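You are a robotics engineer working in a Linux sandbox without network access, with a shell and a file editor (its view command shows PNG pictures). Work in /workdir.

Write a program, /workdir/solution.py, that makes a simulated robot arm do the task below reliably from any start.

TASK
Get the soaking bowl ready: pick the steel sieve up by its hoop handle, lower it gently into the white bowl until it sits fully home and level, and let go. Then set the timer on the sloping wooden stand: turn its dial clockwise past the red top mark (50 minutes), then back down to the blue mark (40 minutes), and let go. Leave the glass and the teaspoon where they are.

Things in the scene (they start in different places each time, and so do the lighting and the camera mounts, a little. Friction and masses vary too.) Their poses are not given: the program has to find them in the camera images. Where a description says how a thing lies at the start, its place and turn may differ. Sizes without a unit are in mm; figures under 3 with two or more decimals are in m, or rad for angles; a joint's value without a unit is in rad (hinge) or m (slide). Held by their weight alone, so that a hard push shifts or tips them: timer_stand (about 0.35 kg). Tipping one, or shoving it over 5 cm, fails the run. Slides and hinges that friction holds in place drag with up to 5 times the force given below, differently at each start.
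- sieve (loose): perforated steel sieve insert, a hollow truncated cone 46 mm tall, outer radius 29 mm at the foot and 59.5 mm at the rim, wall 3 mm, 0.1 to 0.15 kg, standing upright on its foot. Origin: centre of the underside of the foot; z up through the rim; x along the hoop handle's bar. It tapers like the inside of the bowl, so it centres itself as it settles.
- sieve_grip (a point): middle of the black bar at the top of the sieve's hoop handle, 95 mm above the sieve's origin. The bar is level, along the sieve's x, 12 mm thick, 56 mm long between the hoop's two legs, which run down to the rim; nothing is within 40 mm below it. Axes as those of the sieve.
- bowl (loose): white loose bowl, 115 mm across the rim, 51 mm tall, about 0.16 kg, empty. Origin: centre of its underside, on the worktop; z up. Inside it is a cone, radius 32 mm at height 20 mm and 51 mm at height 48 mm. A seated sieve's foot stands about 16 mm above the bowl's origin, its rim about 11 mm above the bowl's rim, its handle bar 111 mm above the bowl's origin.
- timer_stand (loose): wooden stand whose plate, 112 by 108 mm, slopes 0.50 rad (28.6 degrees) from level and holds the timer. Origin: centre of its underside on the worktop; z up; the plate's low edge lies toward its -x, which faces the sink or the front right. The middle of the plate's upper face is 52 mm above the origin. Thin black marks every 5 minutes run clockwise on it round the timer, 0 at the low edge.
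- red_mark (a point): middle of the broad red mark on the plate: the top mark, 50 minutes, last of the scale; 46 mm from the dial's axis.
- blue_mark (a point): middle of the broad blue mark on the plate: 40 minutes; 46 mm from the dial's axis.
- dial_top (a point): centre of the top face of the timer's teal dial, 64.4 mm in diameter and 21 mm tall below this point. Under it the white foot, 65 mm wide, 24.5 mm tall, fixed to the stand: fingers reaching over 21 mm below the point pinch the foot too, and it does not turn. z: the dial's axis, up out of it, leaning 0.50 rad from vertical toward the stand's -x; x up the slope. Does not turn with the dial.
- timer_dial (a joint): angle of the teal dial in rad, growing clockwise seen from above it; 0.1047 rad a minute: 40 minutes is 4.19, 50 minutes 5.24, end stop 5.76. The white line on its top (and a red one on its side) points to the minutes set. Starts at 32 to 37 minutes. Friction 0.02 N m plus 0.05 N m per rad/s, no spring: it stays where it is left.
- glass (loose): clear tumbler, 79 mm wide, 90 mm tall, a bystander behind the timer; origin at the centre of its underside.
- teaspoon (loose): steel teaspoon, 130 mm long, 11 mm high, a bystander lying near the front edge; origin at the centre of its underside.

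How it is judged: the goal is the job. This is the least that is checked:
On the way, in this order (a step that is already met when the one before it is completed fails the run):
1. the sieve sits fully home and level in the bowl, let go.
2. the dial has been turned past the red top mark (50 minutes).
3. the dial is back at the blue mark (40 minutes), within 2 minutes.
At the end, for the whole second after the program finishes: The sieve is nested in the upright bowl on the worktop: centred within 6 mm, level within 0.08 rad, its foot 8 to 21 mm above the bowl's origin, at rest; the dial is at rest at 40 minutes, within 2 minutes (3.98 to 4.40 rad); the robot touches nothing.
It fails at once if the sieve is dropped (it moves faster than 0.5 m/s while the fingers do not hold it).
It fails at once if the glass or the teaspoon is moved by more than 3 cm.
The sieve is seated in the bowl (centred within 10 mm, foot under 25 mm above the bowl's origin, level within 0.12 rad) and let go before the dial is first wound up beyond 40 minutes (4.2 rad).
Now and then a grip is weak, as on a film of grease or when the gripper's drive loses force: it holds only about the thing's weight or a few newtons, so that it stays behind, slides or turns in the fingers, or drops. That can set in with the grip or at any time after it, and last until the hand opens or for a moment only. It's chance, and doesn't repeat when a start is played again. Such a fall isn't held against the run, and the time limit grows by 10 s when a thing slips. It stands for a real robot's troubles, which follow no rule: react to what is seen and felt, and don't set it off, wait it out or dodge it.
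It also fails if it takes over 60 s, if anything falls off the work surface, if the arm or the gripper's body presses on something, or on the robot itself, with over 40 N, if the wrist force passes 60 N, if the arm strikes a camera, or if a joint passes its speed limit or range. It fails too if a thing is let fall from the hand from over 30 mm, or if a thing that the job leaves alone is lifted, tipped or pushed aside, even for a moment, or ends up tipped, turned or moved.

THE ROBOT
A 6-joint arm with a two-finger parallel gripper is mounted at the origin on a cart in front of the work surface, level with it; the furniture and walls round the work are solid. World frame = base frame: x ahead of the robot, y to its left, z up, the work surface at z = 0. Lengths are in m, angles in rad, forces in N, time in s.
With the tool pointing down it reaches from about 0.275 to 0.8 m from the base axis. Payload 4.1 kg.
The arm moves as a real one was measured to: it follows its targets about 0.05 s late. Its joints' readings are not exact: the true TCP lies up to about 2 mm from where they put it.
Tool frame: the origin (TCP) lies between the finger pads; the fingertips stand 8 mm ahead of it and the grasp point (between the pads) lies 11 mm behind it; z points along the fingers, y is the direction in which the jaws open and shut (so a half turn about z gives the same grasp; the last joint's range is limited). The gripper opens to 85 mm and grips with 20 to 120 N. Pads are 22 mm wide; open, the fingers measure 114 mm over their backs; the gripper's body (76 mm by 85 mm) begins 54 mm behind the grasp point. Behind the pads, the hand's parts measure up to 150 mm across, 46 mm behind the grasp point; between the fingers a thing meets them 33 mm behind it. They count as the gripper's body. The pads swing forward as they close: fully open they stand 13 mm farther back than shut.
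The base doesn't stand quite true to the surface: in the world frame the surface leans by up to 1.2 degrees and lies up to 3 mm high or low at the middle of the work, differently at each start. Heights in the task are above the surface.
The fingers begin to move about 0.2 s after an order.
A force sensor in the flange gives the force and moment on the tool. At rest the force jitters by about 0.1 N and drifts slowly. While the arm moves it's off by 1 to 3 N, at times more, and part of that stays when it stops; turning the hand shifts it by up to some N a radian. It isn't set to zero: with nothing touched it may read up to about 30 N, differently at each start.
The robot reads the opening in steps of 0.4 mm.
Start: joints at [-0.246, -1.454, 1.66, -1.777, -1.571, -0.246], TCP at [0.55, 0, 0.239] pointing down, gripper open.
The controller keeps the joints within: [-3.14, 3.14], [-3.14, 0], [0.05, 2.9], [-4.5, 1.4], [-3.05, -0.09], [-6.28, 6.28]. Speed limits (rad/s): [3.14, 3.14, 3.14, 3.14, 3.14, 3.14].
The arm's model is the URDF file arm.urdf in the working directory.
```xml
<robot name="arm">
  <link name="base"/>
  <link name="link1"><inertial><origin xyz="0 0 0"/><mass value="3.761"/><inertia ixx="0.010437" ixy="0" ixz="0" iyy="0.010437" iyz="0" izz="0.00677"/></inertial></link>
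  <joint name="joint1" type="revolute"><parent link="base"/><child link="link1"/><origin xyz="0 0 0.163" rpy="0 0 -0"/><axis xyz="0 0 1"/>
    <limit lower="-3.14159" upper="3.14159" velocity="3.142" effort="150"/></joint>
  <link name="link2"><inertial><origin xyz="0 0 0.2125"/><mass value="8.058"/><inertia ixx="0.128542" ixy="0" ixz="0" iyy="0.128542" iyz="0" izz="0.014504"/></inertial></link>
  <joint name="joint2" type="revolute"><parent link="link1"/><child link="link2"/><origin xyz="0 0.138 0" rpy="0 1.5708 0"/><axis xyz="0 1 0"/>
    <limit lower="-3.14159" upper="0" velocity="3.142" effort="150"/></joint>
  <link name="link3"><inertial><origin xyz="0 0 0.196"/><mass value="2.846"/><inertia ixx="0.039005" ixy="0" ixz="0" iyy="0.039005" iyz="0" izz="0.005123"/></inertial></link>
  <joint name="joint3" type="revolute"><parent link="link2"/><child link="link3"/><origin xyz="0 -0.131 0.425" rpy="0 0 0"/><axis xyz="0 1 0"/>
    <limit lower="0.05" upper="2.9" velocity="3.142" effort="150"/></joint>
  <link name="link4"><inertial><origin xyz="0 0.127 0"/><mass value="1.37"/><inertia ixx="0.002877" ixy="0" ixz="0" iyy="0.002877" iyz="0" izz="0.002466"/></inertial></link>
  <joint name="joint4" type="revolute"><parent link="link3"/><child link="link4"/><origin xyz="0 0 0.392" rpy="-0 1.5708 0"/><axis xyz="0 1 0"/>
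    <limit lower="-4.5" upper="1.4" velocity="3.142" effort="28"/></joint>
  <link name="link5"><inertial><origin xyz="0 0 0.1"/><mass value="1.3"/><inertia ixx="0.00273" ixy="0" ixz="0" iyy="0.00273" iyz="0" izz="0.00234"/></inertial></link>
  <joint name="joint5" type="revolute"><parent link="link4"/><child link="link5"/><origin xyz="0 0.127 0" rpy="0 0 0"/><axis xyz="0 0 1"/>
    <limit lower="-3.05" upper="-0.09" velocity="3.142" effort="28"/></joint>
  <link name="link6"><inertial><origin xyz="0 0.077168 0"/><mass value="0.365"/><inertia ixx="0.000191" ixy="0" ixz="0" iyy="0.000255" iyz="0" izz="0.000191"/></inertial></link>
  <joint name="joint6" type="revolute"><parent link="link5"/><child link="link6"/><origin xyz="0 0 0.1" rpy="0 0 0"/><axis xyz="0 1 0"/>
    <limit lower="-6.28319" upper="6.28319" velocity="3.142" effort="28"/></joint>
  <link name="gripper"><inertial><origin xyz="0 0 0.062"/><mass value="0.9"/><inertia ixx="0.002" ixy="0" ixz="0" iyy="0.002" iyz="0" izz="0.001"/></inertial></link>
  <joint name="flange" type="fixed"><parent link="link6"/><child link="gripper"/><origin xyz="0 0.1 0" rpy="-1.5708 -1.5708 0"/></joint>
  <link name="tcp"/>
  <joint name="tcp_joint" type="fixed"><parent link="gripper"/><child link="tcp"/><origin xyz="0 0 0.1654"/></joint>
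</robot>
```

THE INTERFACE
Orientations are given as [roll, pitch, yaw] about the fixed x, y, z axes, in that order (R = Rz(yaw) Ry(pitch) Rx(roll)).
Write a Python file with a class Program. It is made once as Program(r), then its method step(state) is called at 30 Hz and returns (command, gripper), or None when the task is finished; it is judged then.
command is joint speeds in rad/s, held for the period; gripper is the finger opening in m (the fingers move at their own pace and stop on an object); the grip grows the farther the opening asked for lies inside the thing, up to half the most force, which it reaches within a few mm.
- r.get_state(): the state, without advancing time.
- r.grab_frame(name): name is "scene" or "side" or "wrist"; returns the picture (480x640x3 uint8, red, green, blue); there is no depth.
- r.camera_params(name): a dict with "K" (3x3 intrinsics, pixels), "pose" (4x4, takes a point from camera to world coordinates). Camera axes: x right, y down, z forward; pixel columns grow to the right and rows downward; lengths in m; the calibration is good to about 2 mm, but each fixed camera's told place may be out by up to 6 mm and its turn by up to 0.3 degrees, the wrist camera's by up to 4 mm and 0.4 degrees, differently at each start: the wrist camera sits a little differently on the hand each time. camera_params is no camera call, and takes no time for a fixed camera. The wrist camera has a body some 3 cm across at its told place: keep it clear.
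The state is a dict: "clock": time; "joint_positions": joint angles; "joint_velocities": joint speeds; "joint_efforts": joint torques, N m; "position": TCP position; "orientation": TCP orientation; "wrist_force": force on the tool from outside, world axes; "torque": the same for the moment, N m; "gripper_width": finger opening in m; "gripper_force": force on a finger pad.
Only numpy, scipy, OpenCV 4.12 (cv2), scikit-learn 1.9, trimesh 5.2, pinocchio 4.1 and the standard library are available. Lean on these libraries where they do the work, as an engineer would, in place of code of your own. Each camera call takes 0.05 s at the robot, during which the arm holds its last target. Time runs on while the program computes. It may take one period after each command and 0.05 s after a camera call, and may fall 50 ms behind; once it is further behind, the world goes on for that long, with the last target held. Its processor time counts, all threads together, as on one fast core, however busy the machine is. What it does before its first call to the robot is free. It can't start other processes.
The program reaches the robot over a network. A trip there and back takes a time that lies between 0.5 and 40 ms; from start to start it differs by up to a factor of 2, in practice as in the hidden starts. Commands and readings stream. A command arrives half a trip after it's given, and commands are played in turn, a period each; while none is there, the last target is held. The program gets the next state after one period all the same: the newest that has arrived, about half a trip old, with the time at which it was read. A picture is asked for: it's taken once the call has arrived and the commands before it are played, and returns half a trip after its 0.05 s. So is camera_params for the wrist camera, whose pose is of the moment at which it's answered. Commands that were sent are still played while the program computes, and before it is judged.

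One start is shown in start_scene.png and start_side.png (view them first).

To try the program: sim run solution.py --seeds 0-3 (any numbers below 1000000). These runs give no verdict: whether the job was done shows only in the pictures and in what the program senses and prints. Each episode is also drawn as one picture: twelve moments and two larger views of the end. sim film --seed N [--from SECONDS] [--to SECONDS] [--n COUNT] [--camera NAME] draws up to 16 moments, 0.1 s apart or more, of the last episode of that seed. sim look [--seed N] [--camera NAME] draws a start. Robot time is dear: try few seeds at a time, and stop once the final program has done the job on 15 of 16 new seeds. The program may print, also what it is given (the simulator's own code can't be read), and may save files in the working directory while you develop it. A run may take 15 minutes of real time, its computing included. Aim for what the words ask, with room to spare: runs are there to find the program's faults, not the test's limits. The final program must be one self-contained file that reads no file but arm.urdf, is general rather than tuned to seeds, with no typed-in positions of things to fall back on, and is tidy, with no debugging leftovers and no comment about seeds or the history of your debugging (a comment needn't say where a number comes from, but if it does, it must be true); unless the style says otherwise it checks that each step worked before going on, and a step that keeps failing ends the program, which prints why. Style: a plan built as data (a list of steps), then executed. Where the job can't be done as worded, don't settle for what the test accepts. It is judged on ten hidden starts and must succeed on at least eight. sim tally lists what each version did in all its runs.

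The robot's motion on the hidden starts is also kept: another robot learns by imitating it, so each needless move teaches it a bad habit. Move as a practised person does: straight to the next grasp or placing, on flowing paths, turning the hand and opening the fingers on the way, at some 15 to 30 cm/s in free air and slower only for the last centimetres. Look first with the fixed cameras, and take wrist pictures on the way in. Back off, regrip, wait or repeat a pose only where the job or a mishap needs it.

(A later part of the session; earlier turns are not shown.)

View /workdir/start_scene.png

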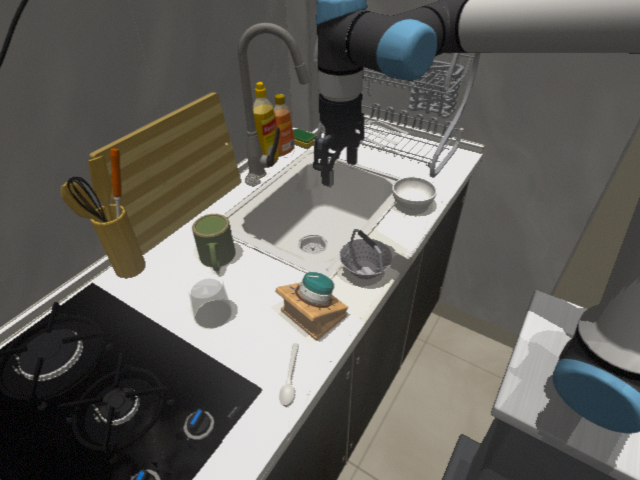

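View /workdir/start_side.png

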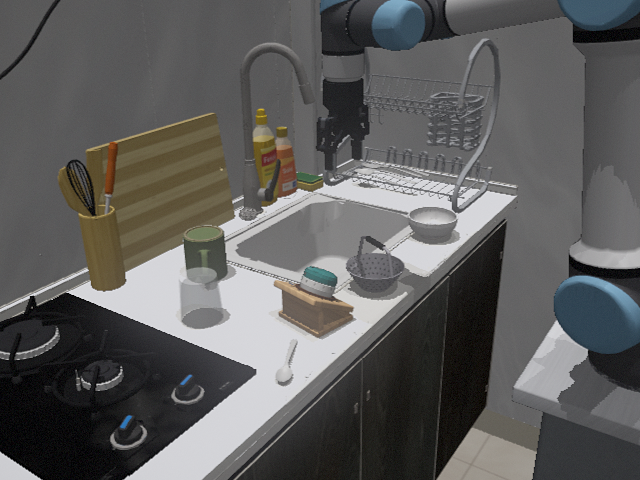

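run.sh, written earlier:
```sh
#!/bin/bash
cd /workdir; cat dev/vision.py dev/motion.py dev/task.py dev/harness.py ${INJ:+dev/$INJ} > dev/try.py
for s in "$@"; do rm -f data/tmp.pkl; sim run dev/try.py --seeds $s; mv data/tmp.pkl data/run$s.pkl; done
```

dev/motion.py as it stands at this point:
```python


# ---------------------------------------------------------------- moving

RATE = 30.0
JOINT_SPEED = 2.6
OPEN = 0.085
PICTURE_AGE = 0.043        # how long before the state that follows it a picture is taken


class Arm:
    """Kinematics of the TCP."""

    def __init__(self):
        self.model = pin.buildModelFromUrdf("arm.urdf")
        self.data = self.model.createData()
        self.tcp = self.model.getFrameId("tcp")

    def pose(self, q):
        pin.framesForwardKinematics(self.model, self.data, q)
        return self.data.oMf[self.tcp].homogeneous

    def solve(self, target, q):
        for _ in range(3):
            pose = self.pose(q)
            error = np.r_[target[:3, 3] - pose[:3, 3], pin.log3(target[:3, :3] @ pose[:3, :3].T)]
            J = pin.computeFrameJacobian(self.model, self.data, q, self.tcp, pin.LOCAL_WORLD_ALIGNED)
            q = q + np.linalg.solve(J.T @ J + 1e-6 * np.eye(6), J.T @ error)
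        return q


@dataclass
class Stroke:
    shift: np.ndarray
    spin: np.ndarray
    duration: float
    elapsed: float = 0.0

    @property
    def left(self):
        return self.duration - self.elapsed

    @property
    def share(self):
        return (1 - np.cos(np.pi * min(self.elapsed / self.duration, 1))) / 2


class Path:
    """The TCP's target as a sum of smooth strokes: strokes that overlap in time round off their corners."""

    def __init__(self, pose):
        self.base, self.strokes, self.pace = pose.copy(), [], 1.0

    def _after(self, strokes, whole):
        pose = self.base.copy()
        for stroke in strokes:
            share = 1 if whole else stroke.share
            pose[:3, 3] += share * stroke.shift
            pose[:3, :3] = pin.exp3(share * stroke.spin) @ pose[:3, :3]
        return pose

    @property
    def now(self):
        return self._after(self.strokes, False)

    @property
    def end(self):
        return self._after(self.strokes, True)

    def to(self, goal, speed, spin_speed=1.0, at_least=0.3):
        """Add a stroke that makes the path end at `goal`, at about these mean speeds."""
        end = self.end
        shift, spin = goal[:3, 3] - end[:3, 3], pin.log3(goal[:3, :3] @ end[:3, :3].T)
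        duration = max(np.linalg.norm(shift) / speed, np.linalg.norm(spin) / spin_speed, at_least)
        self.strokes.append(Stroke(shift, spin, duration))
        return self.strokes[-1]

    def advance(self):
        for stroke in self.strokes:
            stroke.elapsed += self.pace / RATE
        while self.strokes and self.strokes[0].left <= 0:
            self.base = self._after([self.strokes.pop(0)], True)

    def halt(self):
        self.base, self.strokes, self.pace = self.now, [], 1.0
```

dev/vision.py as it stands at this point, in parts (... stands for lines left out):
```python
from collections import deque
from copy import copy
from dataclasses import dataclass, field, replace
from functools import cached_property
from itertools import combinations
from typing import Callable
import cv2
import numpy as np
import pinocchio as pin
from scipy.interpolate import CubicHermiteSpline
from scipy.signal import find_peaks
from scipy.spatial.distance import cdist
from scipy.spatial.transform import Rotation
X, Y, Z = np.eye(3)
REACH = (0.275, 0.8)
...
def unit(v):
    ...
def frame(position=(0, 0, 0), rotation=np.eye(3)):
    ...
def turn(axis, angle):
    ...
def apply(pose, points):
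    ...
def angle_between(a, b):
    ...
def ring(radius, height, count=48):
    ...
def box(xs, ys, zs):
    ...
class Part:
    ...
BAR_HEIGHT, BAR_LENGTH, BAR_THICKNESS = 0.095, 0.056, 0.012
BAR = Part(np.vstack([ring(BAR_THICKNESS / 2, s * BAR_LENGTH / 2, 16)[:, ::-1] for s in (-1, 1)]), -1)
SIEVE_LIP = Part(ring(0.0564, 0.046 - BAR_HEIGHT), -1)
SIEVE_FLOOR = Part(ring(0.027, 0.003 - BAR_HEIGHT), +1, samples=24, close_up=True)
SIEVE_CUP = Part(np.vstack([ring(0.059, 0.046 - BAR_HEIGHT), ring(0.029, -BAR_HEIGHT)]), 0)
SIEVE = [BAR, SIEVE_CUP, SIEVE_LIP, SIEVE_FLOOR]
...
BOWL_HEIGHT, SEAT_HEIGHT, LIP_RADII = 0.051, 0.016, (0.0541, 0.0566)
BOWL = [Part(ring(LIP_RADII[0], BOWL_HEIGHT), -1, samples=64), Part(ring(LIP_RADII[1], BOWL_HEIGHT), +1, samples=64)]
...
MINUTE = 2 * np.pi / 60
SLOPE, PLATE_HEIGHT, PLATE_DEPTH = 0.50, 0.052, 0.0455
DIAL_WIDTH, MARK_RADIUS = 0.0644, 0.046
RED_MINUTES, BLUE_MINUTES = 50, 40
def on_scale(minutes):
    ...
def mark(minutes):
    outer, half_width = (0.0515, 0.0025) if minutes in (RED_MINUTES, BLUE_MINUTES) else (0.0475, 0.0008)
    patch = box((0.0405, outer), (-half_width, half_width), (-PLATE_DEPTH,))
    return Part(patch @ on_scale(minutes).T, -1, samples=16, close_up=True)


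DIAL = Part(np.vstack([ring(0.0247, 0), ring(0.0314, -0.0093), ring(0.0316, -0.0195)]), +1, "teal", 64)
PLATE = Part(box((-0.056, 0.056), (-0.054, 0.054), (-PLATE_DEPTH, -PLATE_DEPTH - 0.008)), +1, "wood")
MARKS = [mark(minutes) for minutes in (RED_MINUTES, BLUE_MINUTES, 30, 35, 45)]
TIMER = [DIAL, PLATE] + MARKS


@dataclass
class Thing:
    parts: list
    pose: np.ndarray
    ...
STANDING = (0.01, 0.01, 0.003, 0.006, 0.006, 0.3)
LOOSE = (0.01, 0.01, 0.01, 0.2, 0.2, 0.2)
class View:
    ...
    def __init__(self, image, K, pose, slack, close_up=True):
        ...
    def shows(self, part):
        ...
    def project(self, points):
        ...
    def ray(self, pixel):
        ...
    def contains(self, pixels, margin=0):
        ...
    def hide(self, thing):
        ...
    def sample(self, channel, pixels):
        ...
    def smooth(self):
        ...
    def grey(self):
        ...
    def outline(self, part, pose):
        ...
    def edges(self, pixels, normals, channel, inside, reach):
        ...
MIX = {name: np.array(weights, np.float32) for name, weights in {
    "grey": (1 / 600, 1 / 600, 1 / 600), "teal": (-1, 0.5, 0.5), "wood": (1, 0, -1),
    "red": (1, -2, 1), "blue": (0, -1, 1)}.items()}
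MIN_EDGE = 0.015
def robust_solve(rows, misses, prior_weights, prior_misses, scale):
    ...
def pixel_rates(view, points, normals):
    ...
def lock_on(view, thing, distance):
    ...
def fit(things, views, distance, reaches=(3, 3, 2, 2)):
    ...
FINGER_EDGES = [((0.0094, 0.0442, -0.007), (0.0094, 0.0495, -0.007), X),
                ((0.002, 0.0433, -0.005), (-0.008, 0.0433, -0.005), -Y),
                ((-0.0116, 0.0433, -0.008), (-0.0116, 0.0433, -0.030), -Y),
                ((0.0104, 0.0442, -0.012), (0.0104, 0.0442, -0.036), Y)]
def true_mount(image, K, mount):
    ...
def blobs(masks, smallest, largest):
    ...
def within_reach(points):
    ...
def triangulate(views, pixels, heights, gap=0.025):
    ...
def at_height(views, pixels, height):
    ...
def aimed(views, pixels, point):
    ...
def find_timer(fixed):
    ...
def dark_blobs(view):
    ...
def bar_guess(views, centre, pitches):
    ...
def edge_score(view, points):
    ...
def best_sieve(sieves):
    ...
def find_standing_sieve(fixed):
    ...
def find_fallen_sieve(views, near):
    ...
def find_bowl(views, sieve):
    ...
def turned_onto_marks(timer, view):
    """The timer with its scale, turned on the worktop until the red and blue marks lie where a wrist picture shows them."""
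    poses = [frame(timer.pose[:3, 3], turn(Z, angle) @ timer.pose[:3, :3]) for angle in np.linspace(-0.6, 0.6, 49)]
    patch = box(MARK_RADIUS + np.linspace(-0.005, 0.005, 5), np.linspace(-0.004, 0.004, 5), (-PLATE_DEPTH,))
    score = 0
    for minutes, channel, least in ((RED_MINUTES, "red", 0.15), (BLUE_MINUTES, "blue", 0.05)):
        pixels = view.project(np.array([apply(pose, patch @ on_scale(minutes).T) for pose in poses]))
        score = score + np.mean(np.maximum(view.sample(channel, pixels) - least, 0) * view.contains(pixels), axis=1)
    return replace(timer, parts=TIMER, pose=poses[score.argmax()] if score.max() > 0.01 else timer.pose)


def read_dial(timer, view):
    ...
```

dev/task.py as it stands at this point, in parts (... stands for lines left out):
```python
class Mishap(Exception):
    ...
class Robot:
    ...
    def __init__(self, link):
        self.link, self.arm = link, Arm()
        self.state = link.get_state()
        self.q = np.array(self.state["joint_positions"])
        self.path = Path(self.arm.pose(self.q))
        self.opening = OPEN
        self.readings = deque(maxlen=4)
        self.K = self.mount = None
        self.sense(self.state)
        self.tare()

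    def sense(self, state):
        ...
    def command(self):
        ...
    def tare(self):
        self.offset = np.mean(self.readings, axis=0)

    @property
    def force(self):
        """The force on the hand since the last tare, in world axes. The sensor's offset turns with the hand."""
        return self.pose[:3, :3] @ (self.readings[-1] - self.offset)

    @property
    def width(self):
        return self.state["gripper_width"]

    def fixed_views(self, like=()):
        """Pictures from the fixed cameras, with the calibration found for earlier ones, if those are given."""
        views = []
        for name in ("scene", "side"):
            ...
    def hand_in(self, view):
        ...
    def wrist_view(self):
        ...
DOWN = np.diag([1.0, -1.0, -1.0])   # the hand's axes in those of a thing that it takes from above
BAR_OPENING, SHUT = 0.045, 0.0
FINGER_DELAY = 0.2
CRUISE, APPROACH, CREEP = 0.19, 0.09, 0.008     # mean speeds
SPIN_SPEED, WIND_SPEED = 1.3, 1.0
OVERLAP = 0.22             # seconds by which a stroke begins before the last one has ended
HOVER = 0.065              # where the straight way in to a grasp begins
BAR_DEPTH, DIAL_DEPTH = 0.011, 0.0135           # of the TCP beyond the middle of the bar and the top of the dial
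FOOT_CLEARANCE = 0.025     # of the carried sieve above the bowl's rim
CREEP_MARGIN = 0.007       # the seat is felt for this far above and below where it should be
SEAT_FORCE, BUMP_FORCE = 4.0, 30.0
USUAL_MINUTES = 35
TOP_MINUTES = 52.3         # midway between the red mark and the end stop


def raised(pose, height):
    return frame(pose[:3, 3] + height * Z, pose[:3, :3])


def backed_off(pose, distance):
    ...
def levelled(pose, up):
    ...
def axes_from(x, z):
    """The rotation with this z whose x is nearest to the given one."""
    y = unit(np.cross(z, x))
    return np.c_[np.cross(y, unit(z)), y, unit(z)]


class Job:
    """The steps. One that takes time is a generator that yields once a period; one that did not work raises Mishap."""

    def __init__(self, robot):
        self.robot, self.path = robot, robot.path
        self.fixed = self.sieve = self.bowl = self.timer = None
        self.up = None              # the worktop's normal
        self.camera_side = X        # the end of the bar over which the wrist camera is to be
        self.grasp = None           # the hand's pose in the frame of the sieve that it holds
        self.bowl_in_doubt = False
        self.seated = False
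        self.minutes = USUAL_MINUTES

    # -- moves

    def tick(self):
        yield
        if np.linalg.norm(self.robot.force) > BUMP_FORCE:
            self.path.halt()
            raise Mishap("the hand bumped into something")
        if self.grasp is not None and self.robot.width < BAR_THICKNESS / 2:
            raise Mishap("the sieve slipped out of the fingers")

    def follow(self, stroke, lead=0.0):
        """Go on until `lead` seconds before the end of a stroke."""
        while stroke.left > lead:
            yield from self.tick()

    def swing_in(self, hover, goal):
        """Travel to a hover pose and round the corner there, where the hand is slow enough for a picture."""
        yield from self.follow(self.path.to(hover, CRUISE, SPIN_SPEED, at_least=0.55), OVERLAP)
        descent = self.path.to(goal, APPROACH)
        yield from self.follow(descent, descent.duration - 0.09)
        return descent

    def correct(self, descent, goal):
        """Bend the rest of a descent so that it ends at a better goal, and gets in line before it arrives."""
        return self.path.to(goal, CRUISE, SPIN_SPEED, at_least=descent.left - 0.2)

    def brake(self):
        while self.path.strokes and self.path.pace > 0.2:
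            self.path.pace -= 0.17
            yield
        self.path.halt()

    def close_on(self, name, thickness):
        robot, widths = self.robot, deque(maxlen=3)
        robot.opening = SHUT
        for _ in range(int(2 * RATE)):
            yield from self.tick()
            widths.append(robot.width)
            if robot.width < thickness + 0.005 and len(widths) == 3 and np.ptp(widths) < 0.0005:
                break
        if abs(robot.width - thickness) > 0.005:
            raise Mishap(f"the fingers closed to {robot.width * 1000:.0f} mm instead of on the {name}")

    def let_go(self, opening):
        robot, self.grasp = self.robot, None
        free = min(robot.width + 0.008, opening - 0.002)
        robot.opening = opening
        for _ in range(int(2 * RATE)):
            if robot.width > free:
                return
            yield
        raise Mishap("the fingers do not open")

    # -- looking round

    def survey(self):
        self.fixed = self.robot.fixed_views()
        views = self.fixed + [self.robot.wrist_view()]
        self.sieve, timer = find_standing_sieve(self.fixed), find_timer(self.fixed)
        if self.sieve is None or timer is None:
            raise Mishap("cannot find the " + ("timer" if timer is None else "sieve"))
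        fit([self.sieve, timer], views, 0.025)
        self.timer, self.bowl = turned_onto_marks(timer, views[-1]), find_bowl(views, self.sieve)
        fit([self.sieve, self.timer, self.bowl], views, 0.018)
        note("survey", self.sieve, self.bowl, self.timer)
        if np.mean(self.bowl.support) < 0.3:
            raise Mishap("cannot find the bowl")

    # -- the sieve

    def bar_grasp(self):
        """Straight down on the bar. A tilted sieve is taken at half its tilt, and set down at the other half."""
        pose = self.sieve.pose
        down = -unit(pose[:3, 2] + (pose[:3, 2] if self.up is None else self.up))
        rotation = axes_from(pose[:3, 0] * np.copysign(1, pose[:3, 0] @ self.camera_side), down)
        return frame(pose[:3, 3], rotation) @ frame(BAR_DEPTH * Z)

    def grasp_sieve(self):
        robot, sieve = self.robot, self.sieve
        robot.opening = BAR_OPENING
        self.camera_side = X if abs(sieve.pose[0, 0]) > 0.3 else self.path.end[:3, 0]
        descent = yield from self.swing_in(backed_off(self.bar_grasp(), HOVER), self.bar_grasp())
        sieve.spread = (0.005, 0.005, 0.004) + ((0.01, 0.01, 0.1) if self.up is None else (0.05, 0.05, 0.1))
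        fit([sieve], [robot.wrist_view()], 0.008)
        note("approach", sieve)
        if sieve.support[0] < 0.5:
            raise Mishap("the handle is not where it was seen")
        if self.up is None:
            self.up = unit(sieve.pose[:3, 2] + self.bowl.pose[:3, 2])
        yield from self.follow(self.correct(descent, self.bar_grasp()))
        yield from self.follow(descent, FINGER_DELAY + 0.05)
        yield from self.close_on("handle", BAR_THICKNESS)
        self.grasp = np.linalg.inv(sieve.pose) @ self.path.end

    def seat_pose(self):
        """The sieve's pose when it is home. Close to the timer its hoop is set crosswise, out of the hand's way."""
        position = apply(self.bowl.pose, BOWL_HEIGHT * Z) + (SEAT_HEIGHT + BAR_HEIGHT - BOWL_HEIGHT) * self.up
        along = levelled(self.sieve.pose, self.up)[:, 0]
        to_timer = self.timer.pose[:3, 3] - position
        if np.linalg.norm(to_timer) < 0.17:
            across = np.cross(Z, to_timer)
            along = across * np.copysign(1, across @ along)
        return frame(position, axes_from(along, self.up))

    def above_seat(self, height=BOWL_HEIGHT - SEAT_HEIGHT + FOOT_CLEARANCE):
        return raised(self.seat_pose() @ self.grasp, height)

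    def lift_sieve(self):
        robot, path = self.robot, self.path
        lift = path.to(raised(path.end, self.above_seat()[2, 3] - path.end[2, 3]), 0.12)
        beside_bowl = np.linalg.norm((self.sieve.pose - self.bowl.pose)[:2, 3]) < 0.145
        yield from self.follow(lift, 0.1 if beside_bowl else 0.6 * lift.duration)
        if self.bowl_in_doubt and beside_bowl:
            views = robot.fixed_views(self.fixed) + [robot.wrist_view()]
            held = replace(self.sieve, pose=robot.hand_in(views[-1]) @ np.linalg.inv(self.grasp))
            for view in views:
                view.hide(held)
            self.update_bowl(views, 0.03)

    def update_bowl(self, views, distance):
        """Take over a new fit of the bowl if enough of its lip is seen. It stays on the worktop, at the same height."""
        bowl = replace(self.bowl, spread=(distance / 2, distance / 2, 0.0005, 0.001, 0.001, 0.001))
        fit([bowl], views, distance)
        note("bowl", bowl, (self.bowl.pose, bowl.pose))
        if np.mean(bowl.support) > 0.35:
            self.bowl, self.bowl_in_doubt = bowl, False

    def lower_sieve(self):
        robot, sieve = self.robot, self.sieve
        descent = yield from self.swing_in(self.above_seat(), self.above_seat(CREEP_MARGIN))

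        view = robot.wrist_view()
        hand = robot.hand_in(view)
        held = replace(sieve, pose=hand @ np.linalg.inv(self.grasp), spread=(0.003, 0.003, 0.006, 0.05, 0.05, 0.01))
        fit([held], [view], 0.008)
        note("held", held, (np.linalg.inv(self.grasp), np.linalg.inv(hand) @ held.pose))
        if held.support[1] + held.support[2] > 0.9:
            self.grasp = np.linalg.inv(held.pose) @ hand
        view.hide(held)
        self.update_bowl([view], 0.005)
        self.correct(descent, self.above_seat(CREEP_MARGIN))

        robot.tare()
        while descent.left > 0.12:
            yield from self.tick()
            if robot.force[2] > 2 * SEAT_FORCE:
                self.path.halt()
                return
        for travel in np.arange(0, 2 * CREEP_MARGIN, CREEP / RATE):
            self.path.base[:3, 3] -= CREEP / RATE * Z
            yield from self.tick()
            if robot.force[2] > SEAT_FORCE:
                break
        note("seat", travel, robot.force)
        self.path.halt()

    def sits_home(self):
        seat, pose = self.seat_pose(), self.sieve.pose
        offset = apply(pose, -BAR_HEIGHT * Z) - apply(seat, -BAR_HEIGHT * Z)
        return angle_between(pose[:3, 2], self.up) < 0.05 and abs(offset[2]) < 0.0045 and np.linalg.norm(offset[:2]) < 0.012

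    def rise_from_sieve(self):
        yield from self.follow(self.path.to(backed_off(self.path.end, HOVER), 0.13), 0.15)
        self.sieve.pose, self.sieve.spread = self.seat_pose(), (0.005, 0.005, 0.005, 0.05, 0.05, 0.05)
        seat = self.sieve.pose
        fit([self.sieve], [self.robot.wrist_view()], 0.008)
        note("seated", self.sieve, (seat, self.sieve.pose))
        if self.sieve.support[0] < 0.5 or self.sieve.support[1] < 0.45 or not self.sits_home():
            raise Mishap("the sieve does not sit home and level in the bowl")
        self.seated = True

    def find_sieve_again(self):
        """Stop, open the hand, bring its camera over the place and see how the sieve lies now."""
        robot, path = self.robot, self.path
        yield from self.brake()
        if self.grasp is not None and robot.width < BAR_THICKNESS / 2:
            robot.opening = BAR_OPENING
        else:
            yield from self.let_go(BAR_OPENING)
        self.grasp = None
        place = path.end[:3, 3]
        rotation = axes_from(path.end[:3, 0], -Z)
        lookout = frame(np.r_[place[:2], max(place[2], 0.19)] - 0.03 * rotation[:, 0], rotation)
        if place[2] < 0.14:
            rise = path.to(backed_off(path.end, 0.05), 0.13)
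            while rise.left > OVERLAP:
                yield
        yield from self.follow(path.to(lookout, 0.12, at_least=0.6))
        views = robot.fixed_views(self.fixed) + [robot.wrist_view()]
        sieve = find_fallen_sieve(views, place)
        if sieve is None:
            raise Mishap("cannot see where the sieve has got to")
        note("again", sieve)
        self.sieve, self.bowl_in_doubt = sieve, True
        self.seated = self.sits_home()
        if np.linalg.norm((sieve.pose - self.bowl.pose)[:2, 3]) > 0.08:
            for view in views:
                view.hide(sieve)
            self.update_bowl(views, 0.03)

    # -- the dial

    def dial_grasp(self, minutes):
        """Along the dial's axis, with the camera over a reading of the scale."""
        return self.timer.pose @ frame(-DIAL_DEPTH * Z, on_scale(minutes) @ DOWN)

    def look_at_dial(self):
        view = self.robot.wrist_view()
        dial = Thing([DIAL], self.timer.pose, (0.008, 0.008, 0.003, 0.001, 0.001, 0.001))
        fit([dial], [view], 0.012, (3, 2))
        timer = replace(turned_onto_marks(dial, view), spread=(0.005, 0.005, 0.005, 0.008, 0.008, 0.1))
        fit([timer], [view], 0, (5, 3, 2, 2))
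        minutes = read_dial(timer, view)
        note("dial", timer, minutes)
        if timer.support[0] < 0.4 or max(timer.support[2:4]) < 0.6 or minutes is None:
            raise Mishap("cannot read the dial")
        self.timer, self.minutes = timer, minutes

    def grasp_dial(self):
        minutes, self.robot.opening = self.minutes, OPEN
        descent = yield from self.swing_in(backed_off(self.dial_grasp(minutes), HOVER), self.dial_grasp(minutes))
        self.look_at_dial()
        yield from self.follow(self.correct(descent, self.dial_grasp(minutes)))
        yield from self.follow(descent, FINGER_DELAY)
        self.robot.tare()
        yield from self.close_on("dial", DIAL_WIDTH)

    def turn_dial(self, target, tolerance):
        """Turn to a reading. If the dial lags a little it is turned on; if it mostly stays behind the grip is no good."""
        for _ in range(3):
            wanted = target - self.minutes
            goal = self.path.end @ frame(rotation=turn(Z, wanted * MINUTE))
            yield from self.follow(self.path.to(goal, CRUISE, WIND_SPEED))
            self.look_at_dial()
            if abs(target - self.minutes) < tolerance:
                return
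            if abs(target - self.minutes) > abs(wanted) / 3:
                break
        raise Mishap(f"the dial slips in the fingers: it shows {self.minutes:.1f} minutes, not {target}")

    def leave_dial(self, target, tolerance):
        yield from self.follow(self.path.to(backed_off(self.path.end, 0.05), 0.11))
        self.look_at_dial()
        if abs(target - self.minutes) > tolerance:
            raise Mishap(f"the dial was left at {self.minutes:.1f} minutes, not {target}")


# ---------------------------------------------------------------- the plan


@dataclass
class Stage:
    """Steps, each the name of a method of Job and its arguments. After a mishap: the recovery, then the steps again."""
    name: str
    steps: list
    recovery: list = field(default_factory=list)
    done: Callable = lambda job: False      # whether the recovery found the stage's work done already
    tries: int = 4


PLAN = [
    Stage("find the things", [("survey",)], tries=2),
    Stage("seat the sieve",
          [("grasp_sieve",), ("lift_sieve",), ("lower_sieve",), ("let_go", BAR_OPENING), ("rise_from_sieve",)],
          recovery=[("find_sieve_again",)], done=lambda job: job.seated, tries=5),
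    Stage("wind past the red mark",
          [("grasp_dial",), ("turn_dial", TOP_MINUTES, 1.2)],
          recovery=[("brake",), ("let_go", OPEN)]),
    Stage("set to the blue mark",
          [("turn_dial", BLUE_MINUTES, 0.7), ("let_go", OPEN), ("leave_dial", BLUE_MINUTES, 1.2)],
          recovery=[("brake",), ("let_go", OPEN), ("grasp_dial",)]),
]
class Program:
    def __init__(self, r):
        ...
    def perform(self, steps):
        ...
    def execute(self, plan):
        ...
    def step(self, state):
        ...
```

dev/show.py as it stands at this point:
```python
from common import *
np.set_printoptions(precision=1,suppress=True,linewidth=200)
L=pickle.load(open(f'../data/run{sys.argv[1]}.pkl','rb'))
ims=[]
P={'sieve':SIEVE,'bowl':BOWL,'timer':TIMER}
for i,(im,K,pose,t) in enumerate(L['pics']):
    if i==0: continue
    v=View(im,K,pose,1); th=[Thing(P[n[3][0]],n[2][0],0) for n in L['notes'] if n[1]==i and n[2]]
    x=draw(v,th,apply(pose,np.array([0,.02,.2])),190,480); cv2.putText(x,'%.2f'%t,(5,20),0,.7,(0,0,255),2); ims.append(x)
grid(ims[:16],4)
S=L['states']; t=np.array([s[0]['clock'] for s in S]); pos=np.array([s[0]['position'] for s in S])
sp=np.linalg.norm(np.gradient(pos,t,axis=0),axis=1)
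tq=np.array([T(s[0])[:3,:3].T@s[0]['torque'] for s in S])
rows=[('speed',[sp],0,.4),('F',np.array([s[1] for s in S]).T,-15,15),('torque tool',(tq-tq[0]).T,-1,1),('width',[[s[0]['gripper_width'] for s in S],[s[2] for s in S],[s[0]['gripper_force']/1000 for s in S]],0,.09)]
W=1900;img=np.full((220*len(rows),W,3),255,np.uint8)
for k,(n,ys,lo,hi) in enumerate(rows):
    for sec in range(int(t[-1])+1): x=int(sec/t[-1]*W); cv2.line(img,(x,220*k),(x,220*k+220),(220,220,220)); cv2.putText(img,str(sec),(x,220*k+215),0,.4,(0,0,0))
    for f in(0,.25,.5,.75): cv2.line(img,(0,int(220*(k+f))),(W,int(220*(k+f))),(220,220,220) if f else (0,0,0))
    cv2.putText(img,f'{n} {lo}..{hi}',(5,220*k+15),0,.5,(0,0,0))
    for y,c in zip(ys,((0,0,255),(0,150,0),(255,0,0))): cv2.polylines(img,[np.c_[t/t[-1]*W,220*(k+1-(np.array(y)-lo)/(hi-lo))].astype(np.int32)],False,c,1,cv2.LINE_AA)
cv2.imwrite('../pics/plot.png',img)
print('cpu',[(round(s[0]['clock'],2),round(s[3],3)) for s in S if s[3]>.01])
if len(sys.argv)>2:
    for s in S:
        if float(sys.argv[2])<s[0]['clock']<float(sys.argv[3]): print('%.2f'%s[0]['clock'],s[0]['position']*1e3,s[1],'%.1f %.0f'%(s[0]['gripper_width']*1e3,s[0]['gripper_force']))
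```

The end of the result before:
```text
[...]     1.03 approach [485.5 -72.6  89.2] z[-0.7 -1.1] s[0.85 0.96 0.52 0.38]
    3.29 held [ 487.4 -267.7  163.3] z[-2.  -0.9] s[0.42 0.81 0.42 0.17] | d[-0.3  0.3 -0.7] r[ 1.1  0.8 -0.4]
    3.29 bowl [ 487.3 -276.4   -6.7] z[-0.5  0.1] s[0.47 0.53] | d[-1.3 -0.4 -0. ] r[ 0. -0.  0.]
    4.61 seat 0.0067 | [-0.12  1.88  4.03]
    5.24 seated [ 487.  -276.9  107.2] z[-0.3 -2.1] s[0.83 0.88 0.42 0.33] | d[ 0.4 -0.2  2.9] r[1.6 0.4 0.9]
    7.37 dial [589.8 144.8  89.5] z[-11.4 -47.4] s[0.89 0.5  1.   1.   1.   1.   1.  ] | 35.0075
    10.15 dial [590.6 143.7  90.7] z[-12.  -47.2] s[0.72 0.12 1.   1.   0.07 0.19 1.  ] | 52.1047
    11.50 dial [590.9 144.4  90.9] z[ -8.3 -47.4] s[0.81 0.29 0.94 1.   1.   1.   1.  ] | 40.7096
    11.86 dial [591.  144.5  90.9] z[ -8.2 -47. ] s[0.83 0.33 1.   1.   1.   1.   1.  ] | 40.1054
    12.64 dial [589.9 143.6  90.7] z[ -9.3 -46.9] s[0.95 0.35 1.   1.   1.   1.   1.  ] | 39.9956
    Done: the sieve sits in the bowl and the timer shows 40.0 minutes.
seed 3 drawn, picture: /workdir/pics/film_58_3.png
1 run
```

```bash
cd /workdir/dev; python show.py 2; sim film --seed 2 --from 7.8 --to 12.3 --n 12 --camera side
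```

View /workdir/pics/plot.png

View /workdir/pics/z.png

```text
cpu [(0.0, 0.491), (1.75, 0.03), (3.9, 0.043), (6.06, 0.032), (7.21, 0.05), (9.97, 0.038), (11.28, 0.043), (11.64, 0.031), (12.46, 0.03)]
picture: /workdir/dev/pics/part_0_2.png
```

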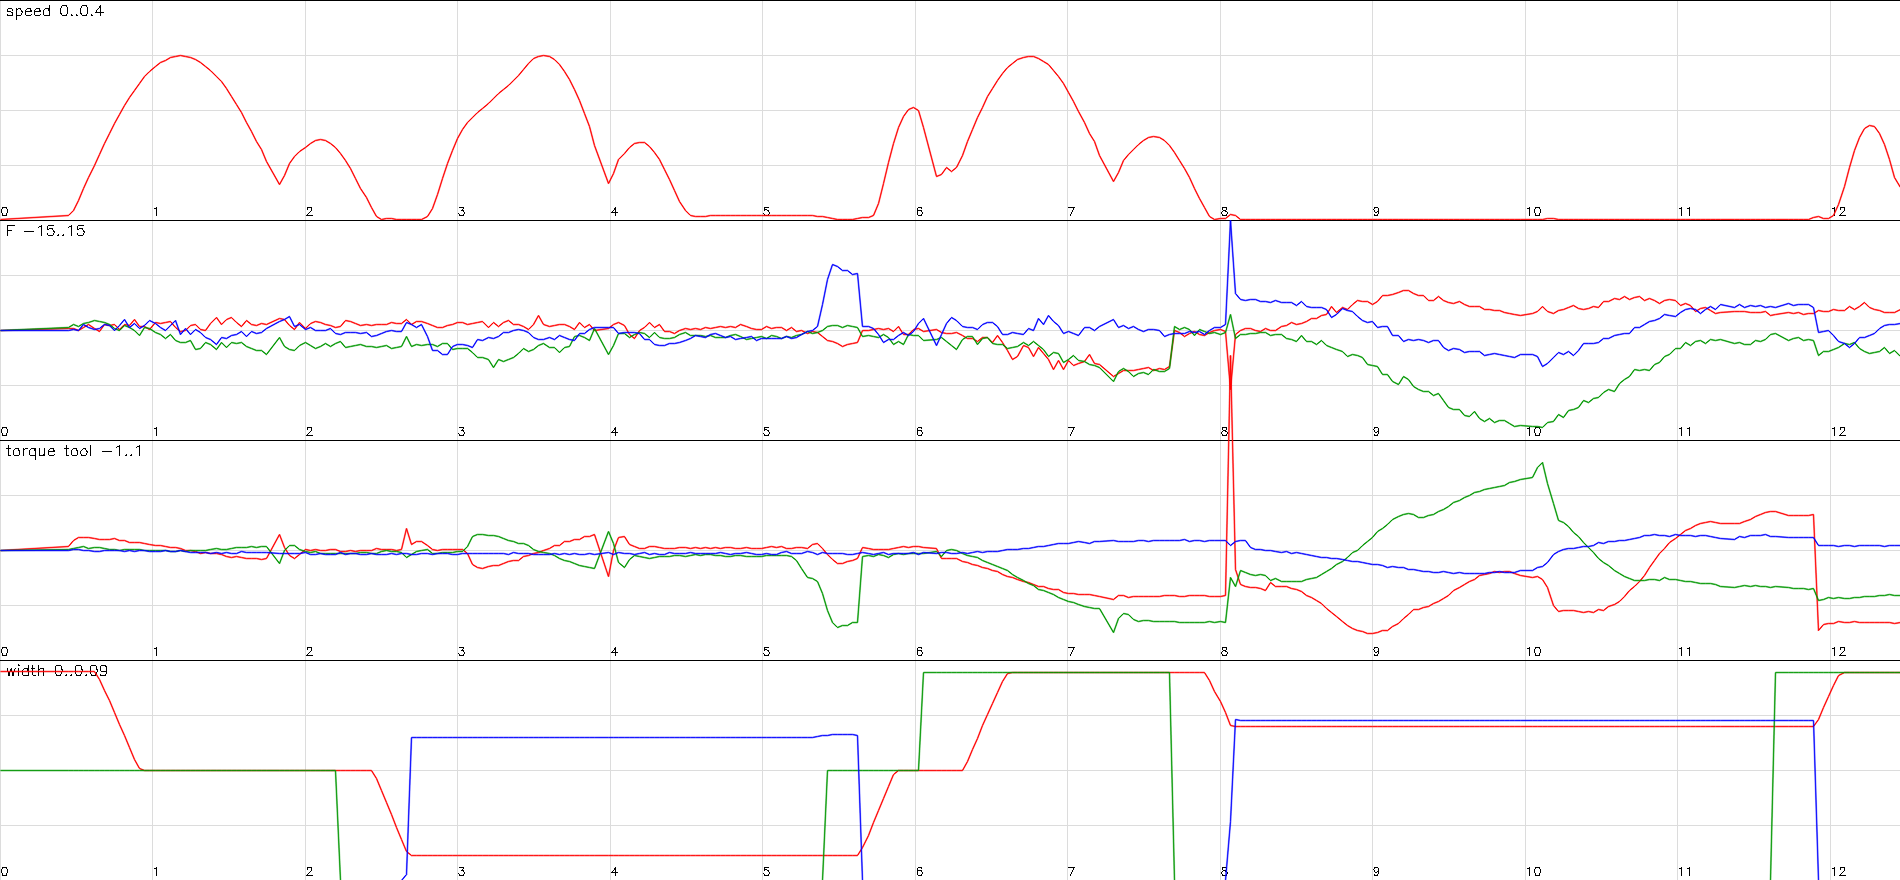

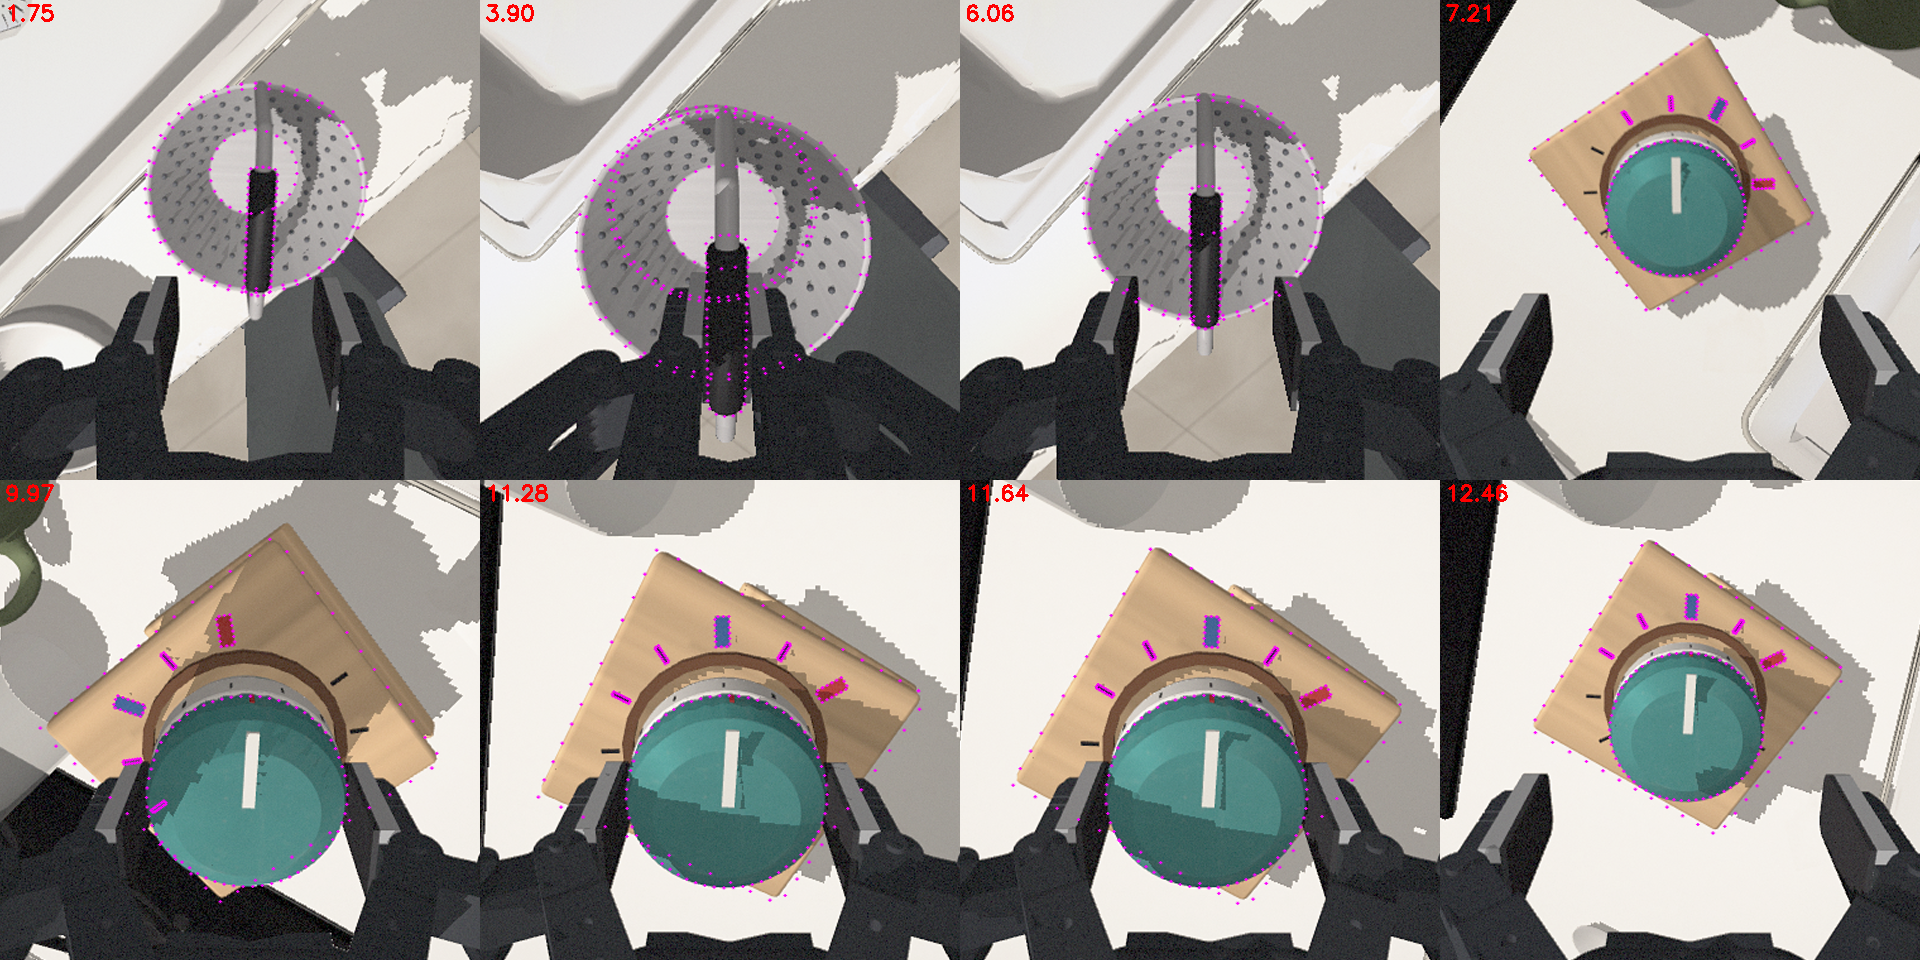

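```bash
cd /workdir/dev; python - <<'E'
s=open('motion.py').read()
s=s.replace("PICTURE_AGE = 0.043 ","PICTURE_AGE = 0.05  ")
open('motion.py','w').write(s)
s=open('vision.py').read()
s=s.replace("(RED_MINUTES, BLUE_MINUTES, 30, 35, 45)]\nTIMER = [DIAL, PLATE] + MARKS","(RED_MINUTES, BLUE_MINUTES, 0, 25, 30, 35, 45)]")
s=s.replace("parts=TIMER,","parts=timer.parts + MARKS,")
open('vision.py','w').write(s)
s=open('task.py').read()
s=s.replace("deque(maxlen=4)","deque(maxlen=20)").replace("np.mean(self.readings, axis=0)","np.mean(list(self.readings)[-4:], axis=0)")
s=s.replace('''    @property
    def width(self):''','''    @property
    def jolt(self):
        """How much the force has changed of late. Unlike the force itself this is free of the sensor's drift."""
        readings = np.array(self.readings)
        return np.linalg.norm(np.median(readings[-3:], axis=0) - np.median(readings[:3], axis=0))

    @property
    def width(self):''')
s=s.replace('''        if np.linalg.norm(self.robot.force) > BUMP_FORCE:
            self.path.halt()
''','''        if self.robot.jolt > BUMP_FORCE:
            self.path.halt()
            self.robot.readings.clear()
''').replace("4.0, 30.0","4.0, 25.0")
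s=s.replace("        self.robot.tare()\n        yield from self.close_on(\"dial\"","        yield from self.close_on(\"dial\"")
s=s.replace("max(timer.support[2:4])","max(timer.support[1:3])")
s=s.replace("turn(Z, wanted * MINUTE)","turn(Z, (wanted + np.copysign(DIAL_PLAY, wanted)) * MINUTE)")
s=s.replace("USUAL_MINUTES = 35\n","USUAL_MINUTES = 35\nDIAL_PLAY = 0.3            # minutes of a turn that go into twisting the stand\n").replace('BLUE_MINUTES, 0.7)','BLUE_MINUTES, 0.8)')
open('task.py','w').write(s)
E
sed -i "s/'timer':TIMER/'timer':[DIAL]+MARKS/" show.py
cat > injA.py <<'E'

# sieve stays behind on the first lift; dial slips on the first wind and on the first turn back
_ls=Job.lift_sieve; _n={'l':0,'t':0}
def _l(s):
    _n['l']+=1
    if _n['l']==1:
        s.robot.opening=.016
        for _ in range(3): yield
        g=_ls(s); k=0
        for _ in g:
            k+=1
            if k==5: s.robot.opening=0
            yield
    else: yield from _ls(s)
Job.lift_sieve=_l
_td=Job.turn_dial
def _tt(s,*a):
    _n['t']+=1
    for k,_ in enumerate(_td(s,*a)):
        if _n['t'] in(1,3) and k==14: s.robot.opening=.068
        yield
Job.turn_dial=_tt
E
cat > injB.py <<'E'

# first placing is off centre
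_sp=Job.seat_pose; _n={'l':0}; _lo=Job.lower_sieve; _ub=Job.update_bowl
def _l(s):
    _n['l']+=1
    if _n['l']==1:
        keep=s.bowl; s.bowl=replace(keep,pose=frame(OFF)@keep.pose); s.update_bowl=lambda *a:None
        yield from _lo(s); del s.update_bowl
    else: yield from _lo(s)
Job.lower_sieve=_l
E
(cat injB.py; echo "OFF=np.array([.004,.006,0])") > injB1.py;  (cat injB.py; echo "OFF=np.array([.004,.018,0])") > injB2.py
INJ=injA.py ./run.sh 4; INJ=injB1.py ./run.sh 5; INJ=injB2.py ./run.sh 6
```

```text
seed 4: ran (22.72 s, 0.42 s of it while the program computed)
  peaks (forces smoothed over 0.04 s; joint_speed as a share of its limit): {'wrist_N': 9.14, 'joint_speed': 0.67}
  printed:
    0.00 survey [ 498.1 -282.3   99.2] z[0.5 0.1] s[0.91 0.9  0.5  0.46] | [501.7 -49.6   4.1] z[0.5 0.4] s[0.68 0.58] | [598.  183.3  93.6] z[ -1.8 -47.8] s[0.78 0.55 1.   1.   1.   1.   1.   1.   1.  ]
    1.84 approach [ 497.4 -279.3  101.2] z[1.9 0.1] s[0.9  0.88 0.9  0.75]
    seat the sieve, try 1: the sieve slipped out of the fingers
    4.19 again [ 497.4 -277.6  101.4] z[1.8 0.4] s[0.97 0.87 0.64 0.83]
    4.19 bowl [499.2 -48.9   4.1] z[0.5 0.4] s[0.61 0.6 ] | d[-2.5  0.7  0. ] r[ 0.  0. -0.]
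    5.00 approach [ 497.8 -278.3  101.3] z[ 2.7 -0.2] s[0.9  0.81 0.92 0.79]
    7.38 held [499.9 -56.5 172.9] z[ 0.9 -0.1] s[0.6  0.77 0.73 0.79] | d[-0.2  0.2  0.5] r[ 0.4  0.1 -0.7]
    7.38 bowl [500.9 -50.1   4.1] z[0.5 0.4] s[0.   0.34] | d[ 1.7 -1.2 -0. ] r[0. 0. 0.]
    8.74 seat 0.0069 | [-0.26 -0.72  4.86]
    9.38 seated [500.4 -48.8 115.7] z[1.1 0.3] s[0.9  0.71 0.81 0.79] | d[ 0.2 -0.2  0.6] r[-0.1 -0.1 -0.4]
    10.59 dial [600.6 183.   94.2] z[ -1.4 -47.6] s[0.91 1.   1.   0.18 1.   1.   1.   1.  ] | 35.9092
    13.32 dial [600.3 182.   95.3] z[ -2.9 -47.5] s[0.8  1.   1.   1.   0.   0.   0.94 1.  ] | 40.6768
    wind past the red mark, try 1: the dial slips in the fingers: it shows 40.7 minutes, not 52.3
    14.43 dial [599.9 182.   94.9] z[ -2.9 -47.4] s[0.91 1.   1.   0.92 1.   1.   1.   1.  ] | 40.6659
    16.65 dial [600.8 181.6  95.4] z[ -2.9 -47.4] s[0.81 1.   1.   1.   0.   0.13 0.   1.  ] | 52.5
    18.07 dial [601.3 181.5  95.7] z[ -0.2 -47.3] s[0.78 1.   1.   0.27 1.   1.   1.   1.  ] | 46.9571
    set to the blue mark, try 1: the dial slips in the fingers: it shows 47.0 minutes, not 40
    18.86 dial [600.8 181.5  95. ] z[ -0.3 -47.4] s[0.92 1.   1.   1.   0.75 1.   1.   1.  ] | 46.9583
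    20.57 dial [601.6 181.7  95.5] z[  0.4 -47.2] s[0.83 1.   1.   0.   1.   1.   1.   1.  ] | 39.88
    21.37 dial [601.1 180.8  95.1] z[  0.2 -47.2] s[0.88 1.   1.   0.58 1.   1.   1.   1.  ] | 39.7738
    Done: the sieve sits in the bowl and the timer shows 39.8 minutes.
seed 4 drawn, picture: /workdir/pics/film_59_4.png
1 run
seed 5: ran (14.22 s, 0.48 s of it while the program computed)
  peaks (forces smoothed over 0.04 s; joint_speed as a share of its limit): {'wrist_N': 8.12, 'joint_speed': 0.57}
  printed:
    0.00 survey [499.5 -27.9  94.8] z[-0.  -1.4] s[0.94 0.88 0.63 0.88] | [ 487.8 -280.7   -5.5] z[ 0.2 -0.5] s[0.61 0.59] | [566.7 191.6  94.1] z[ -0.6 -48.4] s[0.6  0.39 1.   1.   1.   1.   1.   1.   1.  ]
    1.18 approach [499.2 -27.5  94.3] z[ 0.6 -1.7] s[0.85 0.77 0.96 0.83]
    3.67 held [ 492.2 -268.6  162.8] z[ 0.6 -2. ] s[0.6  0.79 0.71 0.67] | d[-0.1  0.2  1. ] r[ 0.5 -0.9 -0.3]
    5.12 seat 0.0077 | [-0.4   0.51  4.46]
    5.76 seated [ 492.2 -275.7  105. ] z[ 1.  -0.8] s[0.9  0.77 0.83 0.79] | d[ 0.  -0.1 -0.5] r[-0.3  0.6 -0.7]
    8.07 dial [567.3 192.   93.8] z[ -0.8 -48.6] s[0.92 1.   1.   0.18 1.   1.   1.   1.  ] | 36.7
    10.70 dial [568.2 191.8  94.8] z[ -2.8 -48.6] s[0.83 1.   1.   1.   0.07 0.07 1.   1.  ] | 52.1241
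    12.08 dial [568.3 192.2  94.8] z[  0.5 -48.7] s[0.86 1.   1.   0.07 1.   1.   1.   1.  ] | 40.3412
    12.88 dial [568.  191.4  94. ] z[  0.2 -48.8] s[0.89 1.   1.   0.42 1.   1.   1.   1.  ] | 40.3364
    Done: the sieve sits in the bowl and the timer shows 40.3 minutes.
seed 5 drawn, picture: /workdir/pics/film_60_5.png
1 run
seed 6: ran (12.32 s, 0.28 s of it while the program computed)
  peaks (forces smoothed over 0.04 s; joint_speed as a share of its limit): {'wrist_N': 8.27, 'joint_speed': 0.49}
  printed:
    0.00 survey [ 502.7 -264.3   96.1] z[ 0.4 -0.5] s[0.91 0.87 0.46 0.67] | [494.9 -63.7   3.4] z[ 0.8 -0. ] s[0.69 0.59] | [557.  141.8  94.7] z[-17.  -44.8] s[0.68 0.51 1.   1.   0.89 0.91 1.   1.   1.  ]
    1.84 approach [ 502.8 -259.8   99.2] z[ 1.2 -0.1] s[0.77 0.83 0.9  0.83]
    4.17 held [501.  -54.2 172.8] z[ 2.7 -1.6] s[0.62 0.88 0.75 0.75] | d[1.2 0.4 0.4] r[ 0.9 -2.1 -0.8]
    4.68 seat 0.0003 | [-1.42 -3.35  7.59]
    5.32 seated [500.5 -49.1 115.1] z[ 2.1 -1.1] s[0.85 0.88 0.92 0.75] | d[ 0.6 -3.4  0.7] r[1.  1.1 0.1]
    6.17 dial [558.9 142.4  94.9] z[-16.3 -45. ] s[0.92 1.   1.   0.18 1.   1.   1.   1.  ] | 36.7311
    8.79 dial [559.  141.9  96.2] z[-17.8 -44.4] s[0.7  1.   1.   1.   0.14 0.   1.   1.  ] | 52.2551
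    10.18 dial [559.5 141.8  96.4] z[-14.3 -45.3] s[0.8  1.   1.   0.07 1.   1.   1.   1.  ] | 40.3641
    10.96 dial [558.8 141.   96.3] z[-14.7 -45.2] s[0.89 1.   1.   0.33 1.   1.   1.   1.  ] | 40.2885
    Done: the sieve sits in the bowl and the timer shows 40.3 minutes.
seed 6 drawn, picture: /workdir/pics/film_61_6.png
1 run
```

```bash
cd /workdir/dev; sed -i 's/np.linalg.norm(offset\[:2\]) < 0.012/np.linalg.norm(offset[:2]) < 0.03/' task.py
cat > injC.py <<'E'

_n={'l':0}; _lo=Job.lower_sieve
def _l(s):
    _n['l']+=1
    if _n['l']>1:
        yield from _lo(s); return
    R=turn(Z,YAW)@turn(AX,ANG)
    if INBOWL: bar=apply(s.bowl.pose,.075*Z)+R@(.045*Z)
    else: bar=np.array([.5,-.07,.085])
    P=frame(bar,R)
    yield from s.follow(s.path.to(raised(P,.06)@s.grasp,.15,.8))
    yield from s.follow(s.path.to(raised(P,.004)@s.grasp,.08))
    for _ in range(4): yield
    s.robot.tare()
    for _ in range(90):
        s.path.base[2,3]-=.0004; yield
        if s.robot.force[2]>3: break
    yield from s.let_go(BAR_OPENING)
    yield from s.follow(s.path.to(backed_off(s.path.end,.05),.1))
    raise Mishap('injected')
Job.lower_sieve=_l
E
(cat injC.py; echo "YAW,AX,ANG,INBOWL=0,X,.98,False") > injC1.py; (cat injC.py; echo "YAW,AX,ANG,INBOWL=-.3,unit(X+Y),.5,True") > injC2.py
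INJ=injC1.py ./run.sh 7; INJ=injC2.py ./run.sh 8
```

```text
seed 7: ran (21.21 s, 0.79 s of it while the program computed)
  peaks (forces smoothed over 0.04 s; joint_speed as a share of its limit): {'wrist_N': 7.71, 'joint_speed': 0.57}
  printed:
    0.00 survey [495.6 -20.3  96. ] z[ 0.2 -0.5] s[0.96 0.83 0.41 0.54] | [ 491.9 -242.4   -3.6] z[-0.1 -0.3] s[0.62 0.61] | [592.6 137.5  94.7] z[-11.8 -47. ] s[0.67 0.42 1.   1.   1.   1.   1.   1.   1.  ]
    0.86 approach [495.5 -19.6  95.5] z[ 0.4 -0.4] s[0.88 0.9  0.85 0.83]
    seat the sieve, try 1: injected
    7.61 again [498.3 -70.5  77.5] z[ -2.1 -84.6] s[0.93 0.81 0.5  0.21]
    7.61 bowl [ 491.2 -240.4   -3.4] z[-0.1 -0.3] s[0.69 0.6 ] | d[-0.7  2.   0.2] r[ 0. -0.  0.]
    8.72 approach [498.8 -70.2  75.3] z[ -2.5 -84.8] s[0.79 0.67 0.29 0.38]
    10.94 held [ 493.3 -232.6  165.9] z[ 3.1 -4.4] s[0.5  0.65 0.5  0.67] | d[ 1.6 -0.   0.4] r[-0.7 -3.  -0.8]
    10.94 bowl [ 490.1 -240.7   -3.4] z[-0.1 -0.3] s[0.34 0.47] | d[-1.1 -0.4  0. ] r[ 0. -0. -0.]
    12.32 seat 0.0072 | [0.18 1.29 4.33]
    12.96 seated [ 489.9 -241.1  107.8] z[ 0.  -1.2] s[0.88 0.69 0.73 0.83] | d[-0.2 -0.   0.2] r[ 0.9 -0.1 -0.5]
    14.71 dial [594.6 136.6  95.7] z[-12.  -47.2] s[0.94 0.94 1.   0.09 1.   1.   1.   1.  ] | 34.3944
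    17.60 dial [595.6 136.1  96.1] z[-12.6 -47.3] s[0.75 1.   1.   1.   0.   0.2  0.06 1.  ] | 52.5217
    19.02 dial [595.8 136.8  96.2] z[-11.1 -47.5] s[0.86 1.   1.   0.12 1.   1.   1.   1.  ] | 39.9351
    19.81 dial [594.8 135.9  95.6] z[-11.8 -47.5] s[0.94 1.   1.   0.85 1.   1.   1.   1.  ] | 39.806
    Done: the sieve sits in the bowl and the timer shows 39.8 minutes.
seed 7 drawn, picture: /workdir/pics/film_62_7.png
1 run
seed 8: ran (15.51 s, 0.43 s of it while the program computed)
  peaks (forces smoothed over 0.04 s; joint_speed as a share of its limit): {'wrist_N': 9.1, 'joint_speed': 0.49}
  printed:
    0.00 survey [ 500.6 -281.8   95.5] z[0.9 0.1] s[0.96 0.83 0.58 0.46] | [491.6 -12.8   0.3] z[0.4 0.4] s[0.81 0.42] | [596.8 197.   90.6] z[-33.2 -35. ] s[0.78 0.44 0.94 1.   1.   0.   0.38 1.   1.  ]
    1.89 approach [ 501.3 -278.9   96.7] z[1.9 0.5] s[0.83 0.83 0.88 0.88]
    seat the sieve, try 1: injected
    7.35 again [492.5 -12.8 112. ] z[2.1 2.7] s[0.86 0.7  0.74 0.83]
    8.90 dial [598.1 197.9  90.5] z[-33.1 -34.9] s[0.91 1.   1.   0.18 1.   1.   1.   1.  ] | 33.2841
    11.89 dial [598.  196.5  92.2] z[-32.9 -34.6] s[0.69 0.94 0.94 1.   0.   0.21 0.12 1.  ] | 52.5139
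    13.32 dial [599.  196.7  92.2] z[-31.1 -36.1] s[0.83 0.94 1.   0.25 0.31 1.   1.   1.  ] | 40.0956
    14.15 dial [598.3 196.2  91.7] z[-31.3 -35.6] s[0.86 1.   1.   1.   1.   1.   1.   1.  ] | 40.0985
    Done: the sieve sits in the bowl and the timer shows 40.1 minutes.
seed 8 drawn, picture: /workdir/pics/film_63_8.png
1 run
```

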